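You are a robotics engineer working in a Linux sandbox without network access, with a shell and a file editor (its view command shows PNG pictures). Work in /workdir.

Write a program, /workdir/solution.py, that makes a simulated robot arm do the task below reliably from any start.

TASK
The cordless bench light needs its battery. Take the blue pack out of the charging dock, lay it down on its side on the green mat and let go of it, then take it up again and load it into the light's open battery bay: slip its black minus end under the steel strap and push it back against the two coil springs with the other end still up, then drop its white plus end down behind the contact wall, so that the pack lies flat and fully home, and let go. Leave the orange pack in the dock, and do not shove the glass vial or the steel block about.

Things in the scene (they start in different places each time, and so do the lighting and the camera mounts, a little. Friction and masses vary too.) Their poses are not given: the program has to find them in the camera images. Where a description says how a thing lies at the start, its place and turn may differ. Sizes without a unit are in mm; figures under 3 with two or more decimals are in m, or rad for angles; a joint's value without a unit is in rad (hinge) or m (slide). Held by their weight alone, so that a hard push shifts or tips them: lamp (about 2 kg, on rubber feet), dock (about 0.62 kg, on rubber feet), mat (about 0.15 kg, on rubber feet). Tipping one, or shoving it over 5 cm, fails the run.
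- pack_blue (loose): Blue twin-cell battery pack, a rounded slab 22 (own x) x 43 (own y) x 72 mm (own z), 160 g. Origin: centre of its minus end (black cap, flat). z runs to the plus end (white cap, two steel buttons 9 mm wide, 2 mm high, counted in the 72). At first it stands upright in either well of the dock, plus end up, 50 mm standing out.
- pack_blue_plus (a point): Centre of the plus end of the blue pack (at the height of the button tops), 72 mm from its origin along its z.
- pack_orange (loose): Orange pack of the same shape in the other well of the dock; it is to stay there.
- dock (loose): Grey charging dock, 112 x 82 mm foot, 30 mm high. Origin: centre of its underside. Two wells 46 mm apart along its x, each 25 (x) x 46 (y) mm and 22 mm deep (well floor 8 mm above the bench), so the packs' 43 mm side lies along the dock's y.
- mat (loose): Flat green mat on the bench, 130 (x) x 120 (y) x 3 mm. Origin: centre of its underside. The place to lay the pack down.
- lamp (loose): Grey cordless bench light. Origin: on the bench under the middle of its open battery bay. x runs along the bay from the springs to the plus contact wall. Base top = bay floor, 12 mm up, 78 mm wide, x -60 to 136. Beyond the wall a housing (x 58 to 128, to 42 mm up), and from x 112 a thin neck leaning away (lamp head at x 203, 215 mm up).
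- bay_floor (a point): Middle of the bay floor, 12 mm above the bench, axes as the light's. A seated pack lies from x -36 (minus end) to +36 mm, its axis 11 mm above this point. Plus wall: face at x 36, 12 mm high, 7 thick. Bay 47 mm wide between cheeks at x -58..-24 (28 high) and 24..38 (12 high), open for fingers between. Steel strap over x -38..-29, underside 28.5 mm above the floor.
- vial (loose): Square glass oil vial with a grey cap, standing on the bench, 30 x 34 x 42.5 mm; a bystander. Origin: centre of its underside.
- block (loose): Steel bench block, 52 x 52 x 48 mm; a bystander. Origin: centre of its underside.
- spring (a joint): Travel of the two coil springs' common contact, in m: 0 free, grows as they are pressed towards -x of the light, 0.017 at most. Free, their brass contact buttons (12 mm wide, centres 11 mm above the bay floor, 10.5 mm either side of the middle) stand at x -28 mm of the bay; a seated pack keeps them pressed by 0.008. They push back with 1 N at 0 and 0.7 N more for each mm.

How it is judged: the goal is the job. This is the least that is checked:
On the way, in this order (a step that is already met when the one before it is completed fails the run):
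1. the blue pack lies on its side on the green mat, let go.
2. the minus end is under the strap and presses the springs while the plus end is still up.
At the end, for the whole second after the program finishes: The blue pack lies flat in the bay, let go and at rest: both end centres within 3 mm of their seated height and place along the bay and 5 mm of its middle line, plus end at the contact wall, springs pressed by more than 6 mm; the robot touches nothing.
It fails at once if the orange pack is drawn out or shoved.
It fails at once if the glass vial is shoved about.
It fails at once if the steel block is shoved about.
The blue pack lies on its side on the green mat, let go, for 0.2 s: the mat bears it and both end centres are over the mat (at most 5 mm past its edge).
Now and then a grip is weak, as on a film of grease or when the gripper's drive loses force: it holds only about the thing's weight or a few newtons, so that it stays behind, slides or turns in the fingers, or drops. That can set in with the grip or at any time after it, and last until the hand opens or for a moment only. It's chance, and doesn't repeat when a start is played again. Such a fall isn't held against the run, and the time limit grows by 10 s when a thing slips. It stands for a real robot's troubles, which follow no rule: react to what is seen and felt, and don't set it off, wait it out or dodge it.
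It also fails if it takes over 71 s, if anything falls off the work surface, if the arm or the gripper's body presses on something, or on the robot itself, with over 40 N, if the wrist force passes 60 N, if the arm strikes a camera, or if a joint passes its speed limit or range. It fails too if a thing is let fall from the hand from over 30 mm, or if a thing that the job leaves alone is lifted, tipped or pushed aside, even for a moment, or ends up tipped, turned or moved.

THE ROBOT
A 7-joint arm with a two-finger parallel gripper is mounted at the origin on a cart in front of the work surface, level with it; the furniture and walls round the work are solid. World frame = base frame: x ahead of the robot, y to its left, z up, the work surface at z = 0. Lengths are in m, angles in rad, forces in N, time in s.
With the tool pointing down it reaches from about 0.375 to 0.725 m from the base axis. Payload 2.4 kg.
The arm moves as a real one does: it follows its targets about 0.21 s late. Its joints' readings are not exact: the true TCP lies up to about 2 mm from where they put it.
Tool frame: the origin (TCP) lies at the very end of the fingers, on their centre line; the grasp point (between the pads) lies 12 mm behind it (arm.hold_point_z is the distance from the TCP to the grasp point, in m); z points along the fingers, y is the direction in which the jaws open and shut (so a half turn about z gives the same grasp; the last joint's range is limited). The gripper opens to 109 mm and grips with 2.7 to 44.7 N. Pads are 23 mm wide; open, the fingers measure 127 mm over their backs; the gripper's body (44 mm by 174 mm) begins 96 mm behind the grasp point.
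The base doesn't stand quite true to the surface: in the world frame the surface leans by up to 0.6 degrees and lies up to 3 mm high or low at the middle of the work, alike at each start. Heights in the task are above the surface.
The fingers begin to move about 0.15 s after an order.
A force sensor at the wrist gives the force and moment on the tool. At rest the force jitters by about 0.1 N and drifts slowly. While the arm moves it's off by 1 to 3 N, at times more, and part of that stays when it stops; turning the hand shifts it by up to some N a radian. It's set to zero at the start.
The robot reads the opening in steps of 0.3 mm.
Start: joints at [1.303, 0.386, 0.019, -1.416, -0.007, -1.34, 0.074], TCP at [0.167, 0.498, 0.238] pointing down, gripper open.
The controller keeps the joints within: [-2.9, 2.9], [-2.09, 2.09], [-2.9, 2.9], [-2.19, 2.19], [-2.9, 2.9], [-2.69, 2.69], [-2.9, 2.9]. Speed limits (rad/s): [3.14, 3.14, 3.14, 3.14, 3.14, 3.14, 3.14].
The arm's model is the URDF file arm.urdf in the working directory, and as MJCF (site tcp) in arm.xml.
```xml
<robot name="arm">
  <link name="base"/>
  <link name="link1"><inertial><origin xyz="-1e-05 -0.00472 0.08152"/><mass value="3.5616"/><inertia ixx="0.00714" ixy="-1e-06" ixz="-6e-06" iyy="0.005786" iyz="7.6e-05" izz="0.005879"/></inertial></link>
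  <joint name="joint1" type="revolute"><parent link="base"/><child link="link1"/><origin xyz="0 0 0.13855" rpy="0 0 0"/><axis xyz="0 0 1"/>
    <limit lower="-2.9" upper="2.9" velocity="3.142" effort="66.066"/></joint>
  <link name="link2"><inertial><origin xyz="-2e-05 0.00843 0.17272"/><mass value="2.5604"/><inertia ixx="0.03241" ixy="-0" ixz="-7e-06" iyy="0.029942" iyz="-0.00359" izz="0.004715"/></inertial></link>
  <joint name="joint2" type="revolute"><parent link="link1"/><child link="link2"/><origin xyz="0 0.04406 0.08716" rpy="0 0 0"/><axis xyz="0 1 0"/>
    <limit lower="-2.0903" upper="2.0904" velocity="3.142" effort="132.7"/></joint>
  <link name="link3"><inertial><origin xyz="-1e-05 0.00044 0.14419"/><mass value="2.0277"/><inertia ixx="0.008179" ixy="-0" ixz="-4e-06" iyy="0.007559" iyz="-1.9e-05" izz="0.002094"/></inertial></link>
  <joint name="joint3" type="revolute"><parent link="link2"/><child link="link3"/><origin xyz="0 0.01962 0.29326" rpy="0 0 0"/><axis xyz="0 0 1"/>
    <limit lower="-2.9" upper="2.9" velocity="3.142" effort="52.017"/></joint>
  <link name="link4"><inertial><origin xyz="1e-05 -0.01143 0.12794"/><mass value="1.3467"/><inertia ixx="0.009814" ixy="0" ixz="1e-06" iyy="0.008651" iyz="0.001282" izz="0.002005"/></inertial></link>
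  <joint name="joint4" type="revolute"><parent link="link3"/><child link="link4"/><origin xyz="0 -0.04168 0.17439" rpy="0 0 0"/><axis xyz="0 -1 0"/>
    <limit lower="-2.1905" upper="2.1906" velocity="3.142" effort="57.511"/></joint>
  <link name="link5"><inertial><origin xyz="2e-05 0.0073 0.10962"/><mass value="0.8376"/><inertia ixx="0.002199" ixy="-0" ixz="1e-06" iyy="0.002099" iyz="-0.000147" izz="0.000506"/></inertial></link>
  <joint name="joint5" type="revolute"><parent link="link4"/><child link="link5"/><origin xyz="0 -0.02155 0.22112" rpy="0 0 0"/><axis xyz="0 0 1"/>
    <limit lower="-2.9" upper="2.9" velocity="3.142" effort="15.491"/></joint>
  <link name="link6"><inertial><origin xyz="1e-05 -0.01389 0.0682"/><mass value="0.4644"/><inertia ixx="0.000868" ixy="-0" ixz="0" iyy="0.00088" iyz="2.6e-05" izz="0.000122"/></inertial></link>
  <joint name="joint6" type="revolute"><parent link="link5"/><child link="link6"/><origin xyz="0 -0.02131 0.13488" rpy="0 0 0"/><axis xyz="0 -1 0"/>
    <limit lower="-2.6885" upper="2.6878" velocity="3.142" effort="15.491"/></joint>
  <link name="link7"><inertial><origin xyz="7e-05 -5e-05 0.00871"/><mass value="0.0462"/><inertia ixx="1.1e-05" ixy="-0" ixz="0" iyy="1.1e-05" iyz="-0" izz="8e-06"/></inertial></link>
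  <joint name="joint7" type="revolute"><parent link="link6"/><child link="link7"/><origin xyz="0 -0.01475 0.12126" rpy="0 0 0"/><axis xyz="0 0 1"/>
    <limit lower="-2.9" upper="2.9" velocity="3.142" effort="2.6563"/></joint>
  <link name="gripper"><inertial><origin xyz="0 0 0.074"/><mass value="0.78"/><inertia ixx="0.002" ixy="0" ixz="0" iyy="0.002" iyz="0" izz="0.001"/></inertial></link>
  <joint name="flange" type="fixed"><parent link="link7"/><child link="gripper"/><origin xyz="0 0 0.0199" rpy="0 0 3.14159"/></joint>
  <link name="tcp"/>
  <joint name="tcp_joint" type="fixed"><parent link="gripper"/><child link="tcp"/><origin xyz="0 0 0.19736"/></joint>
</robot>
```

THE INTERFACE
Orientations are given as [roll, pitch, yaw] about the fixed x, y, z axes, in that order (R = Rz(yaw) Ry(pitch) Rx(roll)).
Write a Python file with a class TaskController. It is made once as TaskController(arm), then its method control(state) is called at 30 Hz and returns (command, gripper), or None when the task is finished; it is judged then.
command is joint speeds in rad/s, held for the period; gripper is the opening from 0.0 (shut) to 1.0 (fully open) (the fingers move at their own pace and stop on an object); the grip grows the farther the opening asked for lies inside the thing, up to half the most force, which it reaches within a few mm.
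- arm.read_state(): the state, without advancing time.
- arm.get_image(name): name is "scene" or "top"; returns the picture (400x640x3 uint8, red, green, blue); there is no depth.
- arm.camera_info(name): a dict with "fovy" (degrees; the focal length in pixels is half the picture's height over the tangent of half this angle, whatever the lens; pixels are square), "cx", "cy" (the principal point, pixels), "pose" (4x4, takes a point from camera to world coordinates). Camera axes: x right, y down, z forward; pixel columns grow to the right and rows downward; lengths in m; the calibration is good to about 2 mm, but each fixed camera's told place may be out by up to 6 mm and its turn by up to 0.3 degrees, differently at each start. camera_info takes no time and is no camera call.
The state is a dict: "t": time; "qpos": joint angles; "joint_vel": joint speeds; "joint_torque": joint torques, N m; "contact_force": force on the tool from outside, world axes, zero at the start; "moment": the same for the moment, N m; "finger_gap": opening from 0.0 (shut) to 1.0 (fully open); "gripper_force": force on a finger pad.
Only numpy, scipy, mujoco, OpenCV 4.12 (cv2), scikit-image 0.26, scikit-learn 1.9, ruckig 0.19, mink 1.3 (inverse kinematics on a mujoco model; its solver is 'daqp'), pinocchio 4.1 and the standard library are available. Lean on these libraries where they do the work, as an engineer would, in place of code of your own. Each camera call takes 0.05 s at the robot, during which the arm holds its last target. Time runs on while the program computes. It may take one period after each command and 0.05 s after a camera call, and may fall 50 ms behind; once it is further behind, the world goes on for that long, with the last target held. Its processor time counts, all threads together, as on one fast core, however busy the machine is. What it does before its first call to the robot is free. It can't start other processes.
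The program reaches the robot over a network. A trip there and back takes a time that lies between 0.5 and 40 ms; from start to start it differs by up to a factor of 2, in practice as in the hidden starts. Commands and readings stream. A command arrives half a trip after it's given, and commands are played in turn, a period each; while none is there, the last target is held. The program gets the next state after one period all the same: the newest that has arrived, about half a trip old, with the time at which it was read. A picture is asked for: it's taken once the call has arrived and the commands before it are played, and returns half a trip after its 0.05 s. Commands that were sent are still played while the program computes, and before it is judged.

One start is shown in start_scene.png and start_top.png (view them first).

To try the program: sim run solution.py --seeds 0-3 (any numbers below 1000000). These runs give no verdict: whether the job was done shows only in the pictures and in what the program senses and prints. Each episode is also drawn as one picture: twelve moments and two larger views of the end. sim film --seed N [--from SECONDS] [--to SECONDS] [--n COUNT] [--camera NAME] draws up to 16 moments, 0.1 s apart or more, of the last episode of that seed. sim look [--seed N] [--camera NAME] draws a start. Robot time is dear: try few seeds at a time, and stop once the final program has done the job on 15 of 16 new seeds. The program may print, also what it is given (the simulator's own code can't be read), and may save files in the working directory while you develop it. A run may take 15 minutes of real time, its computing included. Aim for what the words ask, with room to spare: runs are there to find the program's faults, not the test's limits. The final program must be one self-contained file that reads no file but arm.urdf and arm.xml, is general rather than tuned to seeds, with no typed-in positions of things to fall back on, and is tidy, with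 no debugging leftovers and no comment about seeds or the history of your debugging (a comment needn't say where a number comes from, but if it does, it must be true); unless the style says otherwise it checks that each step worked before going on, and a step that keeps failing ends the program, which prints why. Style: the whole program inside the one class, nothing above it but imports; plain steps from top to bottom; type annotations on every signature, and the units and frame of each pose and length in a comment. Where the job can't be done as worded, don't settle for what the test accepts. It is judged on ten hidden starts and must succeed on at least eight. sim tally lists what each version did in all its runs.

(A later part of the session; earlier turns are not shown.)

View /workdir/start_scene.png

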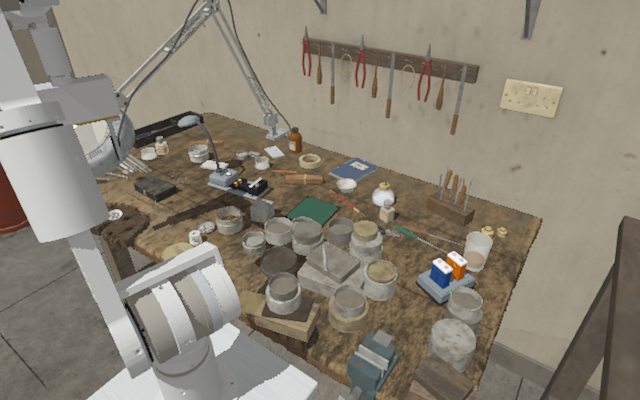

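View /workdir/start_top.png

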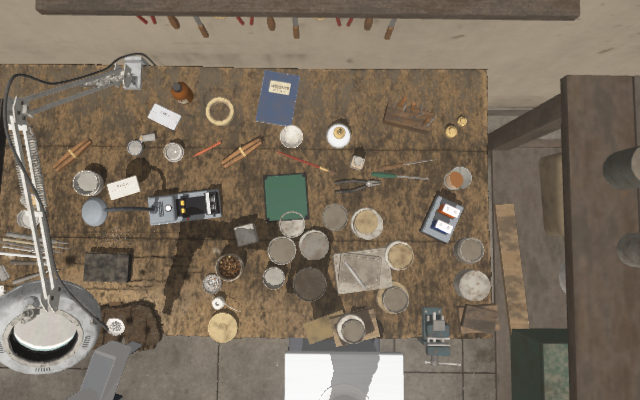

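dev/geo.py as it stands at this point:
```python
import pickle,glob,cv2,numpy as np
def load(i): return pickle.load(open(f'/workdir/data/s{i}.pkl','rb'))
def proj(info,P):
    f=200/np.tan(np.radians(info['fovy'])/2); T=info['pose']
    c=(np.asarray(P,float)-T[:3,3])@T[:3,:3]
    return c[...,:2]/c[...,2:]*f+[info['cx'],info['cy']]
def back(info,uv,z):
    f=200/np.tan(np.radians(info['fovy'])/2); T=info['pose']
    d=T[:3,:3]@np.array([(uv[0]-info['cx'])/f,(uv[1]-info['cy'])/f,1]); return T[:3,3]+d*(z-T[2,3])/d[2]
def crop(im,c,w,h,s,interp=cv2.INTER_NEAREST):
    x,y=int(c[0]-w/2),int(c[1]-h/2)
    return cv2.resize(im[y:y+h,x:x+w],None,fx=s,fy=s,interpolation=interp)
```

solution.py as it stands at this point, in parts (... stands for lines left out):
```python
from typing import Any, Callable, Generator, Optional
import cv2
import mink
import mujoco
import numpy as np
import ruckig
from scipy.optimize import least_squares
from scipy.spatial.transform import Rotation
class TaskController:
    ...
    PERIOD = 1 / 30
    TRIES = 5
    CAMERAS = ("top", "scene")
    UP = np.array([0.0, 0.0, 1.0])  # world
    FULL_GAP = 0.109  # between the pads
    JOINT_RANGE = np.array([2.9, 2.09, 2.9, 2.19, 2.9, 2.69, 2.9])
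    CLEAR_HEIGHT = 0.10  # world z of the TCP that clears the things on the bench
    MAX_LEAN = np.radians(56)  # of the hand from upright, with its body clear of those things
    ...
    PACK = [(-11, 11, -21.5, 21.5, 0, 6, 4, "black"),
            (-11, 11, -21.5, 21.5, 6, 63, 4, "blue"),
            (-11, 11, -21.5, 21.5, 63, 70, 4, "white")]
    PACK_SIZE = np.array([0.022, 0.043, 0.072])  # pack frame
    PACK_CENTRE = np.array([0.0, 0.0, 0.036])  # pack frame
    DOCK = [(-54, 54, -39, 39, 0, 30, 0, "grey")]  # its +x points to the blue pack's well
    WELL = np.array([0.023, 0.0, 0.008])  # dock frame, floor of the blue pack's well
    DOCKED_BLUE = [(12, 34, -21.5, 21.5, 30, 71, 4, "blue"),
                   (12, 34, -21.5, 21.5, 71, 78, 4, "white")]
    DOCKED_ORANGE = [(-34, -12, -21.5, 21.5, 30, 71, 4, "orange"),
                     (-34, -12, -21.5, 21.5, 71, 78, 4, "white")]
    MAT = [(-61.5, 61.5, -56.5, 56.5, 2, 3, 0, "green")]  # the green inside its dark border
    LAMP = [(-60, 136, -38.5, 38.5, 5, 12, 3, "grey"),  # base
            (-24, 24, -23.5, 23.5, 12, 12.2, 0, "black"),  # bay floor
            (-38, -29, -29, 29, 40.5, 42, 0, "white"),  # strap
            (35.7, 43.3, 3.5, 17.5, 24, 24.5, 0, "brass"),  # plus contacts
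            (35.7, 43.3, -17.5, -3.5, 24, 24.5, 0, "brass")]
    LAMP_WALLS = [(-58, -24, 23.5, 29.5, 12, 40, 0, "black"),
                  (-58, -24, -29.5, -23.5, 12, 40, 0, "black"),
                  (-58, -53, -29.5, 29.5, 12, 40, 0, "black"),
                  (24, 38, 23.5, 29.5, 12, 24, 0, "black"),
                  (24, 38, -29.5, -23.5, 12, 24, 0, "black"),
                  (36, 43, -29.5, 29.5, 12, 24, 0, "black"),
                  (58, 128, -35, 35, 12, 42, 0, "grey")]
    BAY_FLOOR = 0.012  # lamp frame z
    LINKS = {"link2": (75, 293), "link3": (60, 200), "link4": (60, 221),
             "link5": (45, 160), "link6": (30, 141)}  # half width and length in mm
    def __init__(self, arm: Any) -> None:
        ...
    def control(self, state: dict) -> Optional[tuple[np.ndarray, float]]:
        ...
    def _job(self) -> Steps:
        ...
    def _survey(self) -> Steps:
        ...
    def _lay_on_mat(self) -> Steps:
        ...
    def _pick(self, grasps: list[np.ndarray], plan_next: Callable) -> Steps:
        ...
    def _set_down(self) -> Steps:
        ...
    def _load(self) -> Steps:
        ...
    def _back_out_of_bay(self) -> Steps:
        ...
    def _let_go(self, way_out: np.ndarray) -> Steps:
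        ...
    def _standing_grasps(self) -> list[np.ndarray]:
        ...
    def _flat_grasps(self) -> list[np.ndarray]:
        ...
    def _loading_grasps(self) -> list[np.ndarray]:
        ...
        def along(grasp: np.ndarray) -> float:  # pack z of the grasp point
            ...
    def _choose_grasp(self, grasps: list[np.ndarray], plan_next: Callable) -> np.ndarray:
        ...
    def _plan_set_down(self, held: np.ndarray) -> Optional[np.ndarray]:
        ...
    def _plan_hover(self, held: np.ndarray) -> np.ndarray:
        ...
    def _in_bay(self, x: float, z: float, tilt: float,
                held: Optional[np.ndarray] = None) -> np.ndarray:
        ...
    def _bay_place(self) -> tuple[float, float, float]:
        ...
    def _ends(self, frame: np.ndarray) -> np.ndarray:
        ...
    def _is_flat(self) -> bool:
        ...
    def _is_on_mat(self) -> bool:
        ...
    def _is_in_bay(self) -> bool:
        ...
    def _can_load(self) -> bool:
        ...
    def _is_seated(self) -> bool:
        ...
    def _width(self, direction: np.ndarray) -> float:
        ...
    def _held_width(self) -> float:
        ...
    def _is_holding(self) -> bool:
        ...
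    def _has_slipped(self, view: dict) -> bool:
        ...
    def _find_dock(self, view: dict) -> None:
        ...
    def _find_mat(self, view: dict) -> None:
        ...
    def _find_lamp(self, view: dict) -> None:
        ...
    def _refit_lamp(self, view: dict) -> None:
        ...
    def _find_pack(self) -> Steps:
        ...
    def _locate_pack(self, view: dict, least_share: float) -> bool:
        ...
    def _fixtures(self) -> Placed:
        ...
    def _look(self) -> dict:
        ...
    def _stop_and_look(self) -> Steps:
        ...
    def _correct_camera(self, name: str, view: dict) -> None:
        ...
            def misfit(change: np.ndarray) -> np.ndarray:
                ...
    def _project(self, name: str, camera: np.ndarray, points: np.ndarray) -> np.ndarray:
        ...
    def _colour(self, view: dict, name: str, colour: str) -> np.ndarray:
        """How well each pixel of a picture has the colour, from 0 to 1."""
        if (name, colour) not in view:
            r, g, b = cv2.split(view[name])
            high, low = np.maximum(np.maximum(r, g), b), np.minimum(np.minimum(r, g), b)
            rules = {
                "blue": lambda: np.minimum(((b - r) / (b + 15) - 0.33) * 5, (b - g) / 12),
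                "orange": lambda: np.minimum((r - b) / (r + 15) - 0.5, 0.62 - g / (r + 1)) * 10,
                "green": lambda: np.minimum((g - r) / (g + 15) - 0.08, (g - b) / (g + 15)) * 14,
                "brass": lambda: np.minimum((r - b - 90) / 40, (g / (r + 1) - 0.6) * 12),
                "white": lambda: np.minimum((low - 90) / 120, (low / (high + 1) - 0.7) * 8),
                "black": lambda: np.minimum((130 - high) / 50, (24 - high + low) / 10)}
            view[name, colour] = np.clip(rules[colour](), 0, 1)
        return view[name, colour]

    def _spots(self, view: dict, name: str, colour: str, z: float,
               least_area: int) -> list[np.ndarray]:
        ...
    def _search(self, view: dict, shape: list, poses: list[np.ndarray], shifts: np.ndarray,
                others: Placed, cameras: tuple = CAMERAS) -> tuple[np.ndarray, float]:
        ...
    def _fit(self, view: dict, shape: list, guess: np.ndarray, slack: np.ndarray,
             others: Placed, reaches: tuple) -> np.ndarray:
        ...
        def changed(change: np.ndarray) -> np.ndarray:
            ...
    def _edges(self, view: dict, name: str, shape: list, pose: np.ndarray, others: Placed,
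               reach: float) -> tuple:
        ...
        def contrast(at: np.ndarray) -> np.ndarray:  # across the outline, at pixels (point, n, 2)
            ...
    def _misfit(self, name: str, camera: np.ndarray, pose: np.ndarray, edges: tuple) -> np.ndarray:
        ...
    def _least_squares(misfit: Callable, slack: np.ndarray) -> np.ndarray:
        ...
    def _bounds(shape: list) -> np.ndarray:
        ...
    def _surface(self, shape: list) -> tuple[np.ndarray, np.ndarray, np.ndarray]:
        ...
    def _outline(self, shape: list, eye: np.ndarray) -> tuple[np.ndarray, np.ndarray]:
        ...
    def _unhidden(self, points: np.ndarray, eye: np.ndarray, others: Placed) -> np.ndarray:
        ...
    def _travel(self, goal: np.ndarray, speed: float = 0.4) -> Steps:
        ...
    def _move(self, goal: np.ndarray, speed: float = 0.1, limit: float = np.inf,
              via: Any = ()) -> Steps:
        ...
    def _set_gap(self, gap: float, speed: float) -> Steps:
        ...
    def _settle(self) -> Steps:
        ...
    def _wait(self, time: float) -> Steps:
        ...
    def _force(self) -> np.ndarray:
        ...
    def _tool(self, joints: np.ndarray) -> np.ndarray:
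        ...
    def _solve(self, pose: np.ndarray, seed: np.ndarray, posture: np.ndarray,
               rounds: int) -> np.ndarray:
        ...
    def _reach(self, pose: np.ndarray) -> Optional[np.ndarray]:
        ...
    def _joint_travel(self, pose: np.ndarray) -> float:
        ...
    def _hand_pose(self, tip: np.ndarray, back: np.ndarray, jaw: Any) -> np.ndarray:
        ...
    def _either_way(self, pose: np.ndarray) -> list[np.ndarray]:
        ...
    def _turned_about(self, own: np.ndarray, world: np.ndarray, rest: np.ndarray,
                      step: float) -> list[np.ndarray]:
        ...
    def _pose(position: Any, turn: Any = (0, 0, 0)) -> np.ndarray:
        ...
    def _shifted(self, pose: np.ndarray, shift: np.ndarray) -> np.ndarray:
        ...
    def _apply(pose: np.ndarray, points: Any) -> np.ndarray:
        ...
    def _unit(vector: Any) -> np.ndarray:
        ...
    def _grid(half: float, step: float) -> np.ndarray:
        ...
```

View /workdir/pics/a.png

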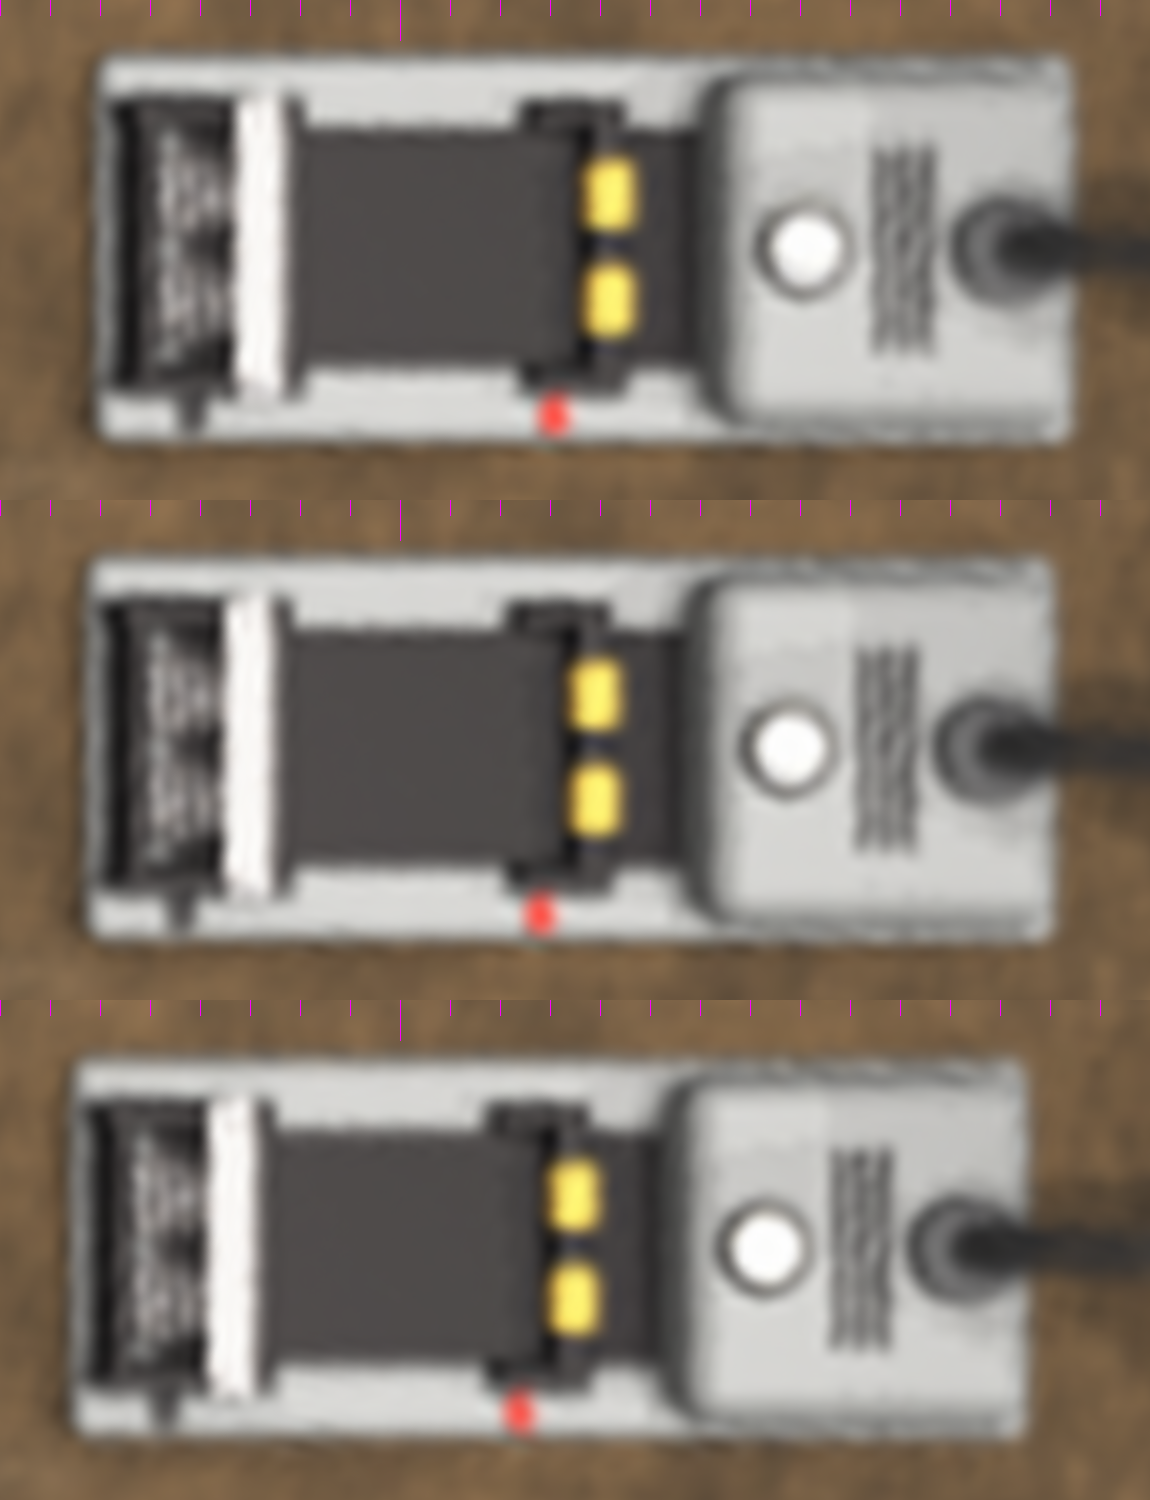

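```bash
cd /workdir; cat > dev/m.py <<'E'
from geo import *
for i in range(8):
  d=load(i)
  for c in ('top','scene'):
    im=d[c][0].astype(int); r,g,b=im.transpose(2,0,1)
    out=[]
    for nm,m in (('b',(b-r>22)&(b-g>12)),('g',(g-r>15)&(g-b>5)),('o',(r-b>70)&(g<.62*r))):
        n,l,st,ce=cv2.connectedComponentsWithStats(m.astype(np.uint8))
        for k in 1+np.argsort(-st[1:,4])[:{'b':3,'g':1,'o':0}[nm]]: out.append(f"{nm}{ce[k].astype(int)} {st[k,4]} {np.median(im[l==k],0).astype(int)}")
        if nm=='o':
            for k in range(1,n):
                if 400<ce[k,0]<465 and 195<ce[k,1]<290 and st[k,4]>12: out.append(f"o {st[k,4]} {np.median(im[l==k],0).astype(int)}")
    print(i,c,*out,sep=' | ')
E
python dev/m.py
```

```text
0 | top | b[288  93] 1389 [ 96 108 128] | b[437 205] 35 [28 51 89] | g[287 190] 1744 [113 149 124] | o 30 [152  72  25]
0 | scene | b[346 155] 400 [120 133 152] | b[435 240] 84 [ 62  79 113] | b[442 252] 3 [ 77  86 105] | g[301 196] 831 [ 96 133 108] | o 231 [165  97  49]
1 | top | b[277  85] 970 [ 94 107 123] | b[271  58] 95 [ 94 107 123] | b[414 201] 24 [20 37 62] | g[279 172] 1833 [ 89 126  99]
1 | scene | b[415 259] 272 [28 57 94] | b[345 159] 38 [101 115 128] | b[337 165] 38 [101 115 129] | g[306 200] 916 [ 73 116  86] | o 151 [157  77  10]
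2 | top | b[280  90] 1369 [ 98 111 132] | b[427 189] 49 [28 52 86] | g[281 187] 1668 [100 136 111] | o 37 [149  72  24]
2 | scene | b[343 156] 421 [116 131 151] | b[425 242] 185 [ 35  64 112] | g[294 196] 814 [ 84 131 105] | o 244 [172  88  19]
3 | top | b[284  89] 1400 [ 94 105 127] | b[413 206] 22 [22 37 66] | g[280 179] 1784 [140 172 150]
3 | scene | b[353 164] 448 [110 126 146] | b[409 258] 259 [ 32  58 100] | g[306 199] 902 [ 80 126 102] | o 110 [151  77  17]
4 | top | b[277 100] 1602 [ 83  99 128] | b[424 215] 29 [17 31 55] | b[434 221] 8 [44 60 90] | g[287 191] 1824 [119 162 133] | o 28 [96 44 15]
4 | scene | b[344 157] 484 [103 118 143] | b[419 257] 248 [48 61 92] | b[132 121] 1 [ 80  91 104] | g[307 198] 906 [ 88 127 100] | o 173 [146  76  29]
5 | top | b[281  94] 1542 [ 79  94 126] | b[410 211] 21 [14 26 46] | b[419 216] 6 [39 54 83] | g[280 185] 1741 [126 163 132]
5 | scene | b[346 170] 470 [100 121 145] | b[410 263] 253 [23 45 78] | g[302 209] 905 [ 85 132  99] | o 178 [138  67  11]
6 | top | b[283  87] 1334 [ 77  86 107] | b[435 194] 2 [54 61 89] | b[438 195] 2 [55 64 90] | g[287 181] 1723 [119 151 129]
6 | scene | b[346 163] 476 [103 117 141] | b[439 251] 182 [ 51  64 101] | b[133 134] 1 [55 65 78] | g[308 207] 910 [ 84 123 100] | o 244 [151  81  36]
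7 | top | b[272  85] 1605 [ 77  90 115] | b[432 214] 31 [13 26 47] | b[437 219] 1 [ 93 102 117] | g[273 175] 1867 [109 144 121] | o 13 [82 36 10]
7 | scene | b[340 167] 425 [115 132 152] | b[428 274] 278 [48 61 92] | g[300 205] 868 [ 92 136 108] | o 124 [142  76  33]
```

```bash
cd /workdir; python - <<'E'
s=open('solution.py').read()
s=s.replace('np.minimum(((b - r) / (b + 15) - 0.33) * 5, (b - g) / 12)','np.minimum((0.76 - (r + g) / (2 * b + 1)) * 9, (b - g) / 14)')
s=s.replace('np.minimum((r - b) / (r + 15) - 0.5, 0.62 - g / (r + 1)) * 10','np.minimum(0.5 - b / (r + 1), 0.7 - g / (r + 1)) * 10')
s=s.replace('np.minimum((g - r) / (g + 15) - 0.08, (g - b) / (g + 15)) * 14','np.minimum((g - r - 8) / 12, (g - b - 4) / 8)')
open('solution.py','w').write(s)
E
OMP_NUM_THREADS=1 python dev/t1.py
```

View /workdir/pics/a.png

```text
0 (array([ 513.3, -227.5,    2.2]), array([8.9])) (array([569.8, 187.5,   4.7]), array([163.7])) (array([529.5, 387.9,   4.7]), array([73.])) [418.1  98.8 242.5]
   lean 35.0 [-0.2  1.1 -0.  -0.8 -0.2 -1.8 -0.4] [-0.2  1.   0.1 -1.3  0.9 -1.3 -2.3]
1 (array([ 541.7, -188.6,   -4. ]), array([171.5])) (array([594. , 196.7,  -0.9]), array([166.7])) (array([531.4, 404.3,   8. ]), array([105.7])) [404.4 108.6 147.3]
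   lean 35.0 [-0.2  1.1 -0.  -0.9 -0.1 -1.8 -0.1] [-0.1  1.1  0.1 -1.1  0.8 -1.4 -2.3]
2 (array([ 539.3, -193.3,   -7.7]), array([-18.2])) (array([568.7, 196.7,  -2.3]), array([171.9])) (array([508. , 414.8,   5.4]), array([75.6])) [394.8  83.5 127.8]
   lean 35.0 [-0.3  1.2  0.  -0.5  0.  -2.   0. ] [-0.1  1.   0.1 -1.3  0.8 -1.4 -2.3]
3 (array([ 531.6, -168.6,    2.5]), array([-178.7])) (array([590. , 199.2,   3.7]), array([9.7])) (array([488.2, 397. ,   3.5]), array([92.6])) [406.5  98.2 140.4]
   lean 35.0 [-0.2  1.  -0.  -1.  -0.1 -1.8 -0.2] [-0.1  1.2  0.1 -0.9  0.7 -1.6 -2.3]
4 (array([ 521.3, -215.4,    8.4]), array([162.1])) (array([582.2, 170.6,   2. ]), array([-1.9])) (array([545.4, 366.2,   4.1]), array([75.3])) [595.9 112.5 129. ]
   lean 35.0 [-0.3  1.  -0.  -0.9 -0.  -1.8 -0. ] [-0.2  1.   0.1 -1.3  0.9 -1.4 -2.3]
5 (array([ 521.9, -178.6,    6.6]), array([163.])) (array([584.1, 196.3,   4.5]), array([171.9])) (array([480.2, 409.5,   4.1]), array([79.5])) [485.8 129.8 136. ]
   lean 35.0 [-0.3  1.   0.  -1.   0.  -1.8  0. ] [-0.1  1.1  0.1 -1.   0.7 -1.6 -2.3]
6 (array([ 547.9, -208.1,    1.4]), array([-17.6])) (array([578.3, 169.7,   9.3]), array([14.9])) (array([497.4, 410.8,   8.9]), array([85.7])) [370.2  93.5 129.1]
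   lean 32.0 [-0.3  1.2  0.  -0.5  0.  -2.   0. ] [-0.2  1.1  0.1 -1.1  0.8 -1.5 -2.3]
7 (array([ 505.7, -245.4,   -3.6]), array([173.9])) (array([596. , 191. ,  -0.7]), array([163.5])) (array([495. , 422.7,   1.5]), array([80.4])) [364.9  84.8 115.7]
   lean 35.0 [-0.3  1.  -0.  -1.  -0.1 -1.8 -0.2] [-0.1  1.1  0.1 -1.   0.8 -1.6 -2.3]
```

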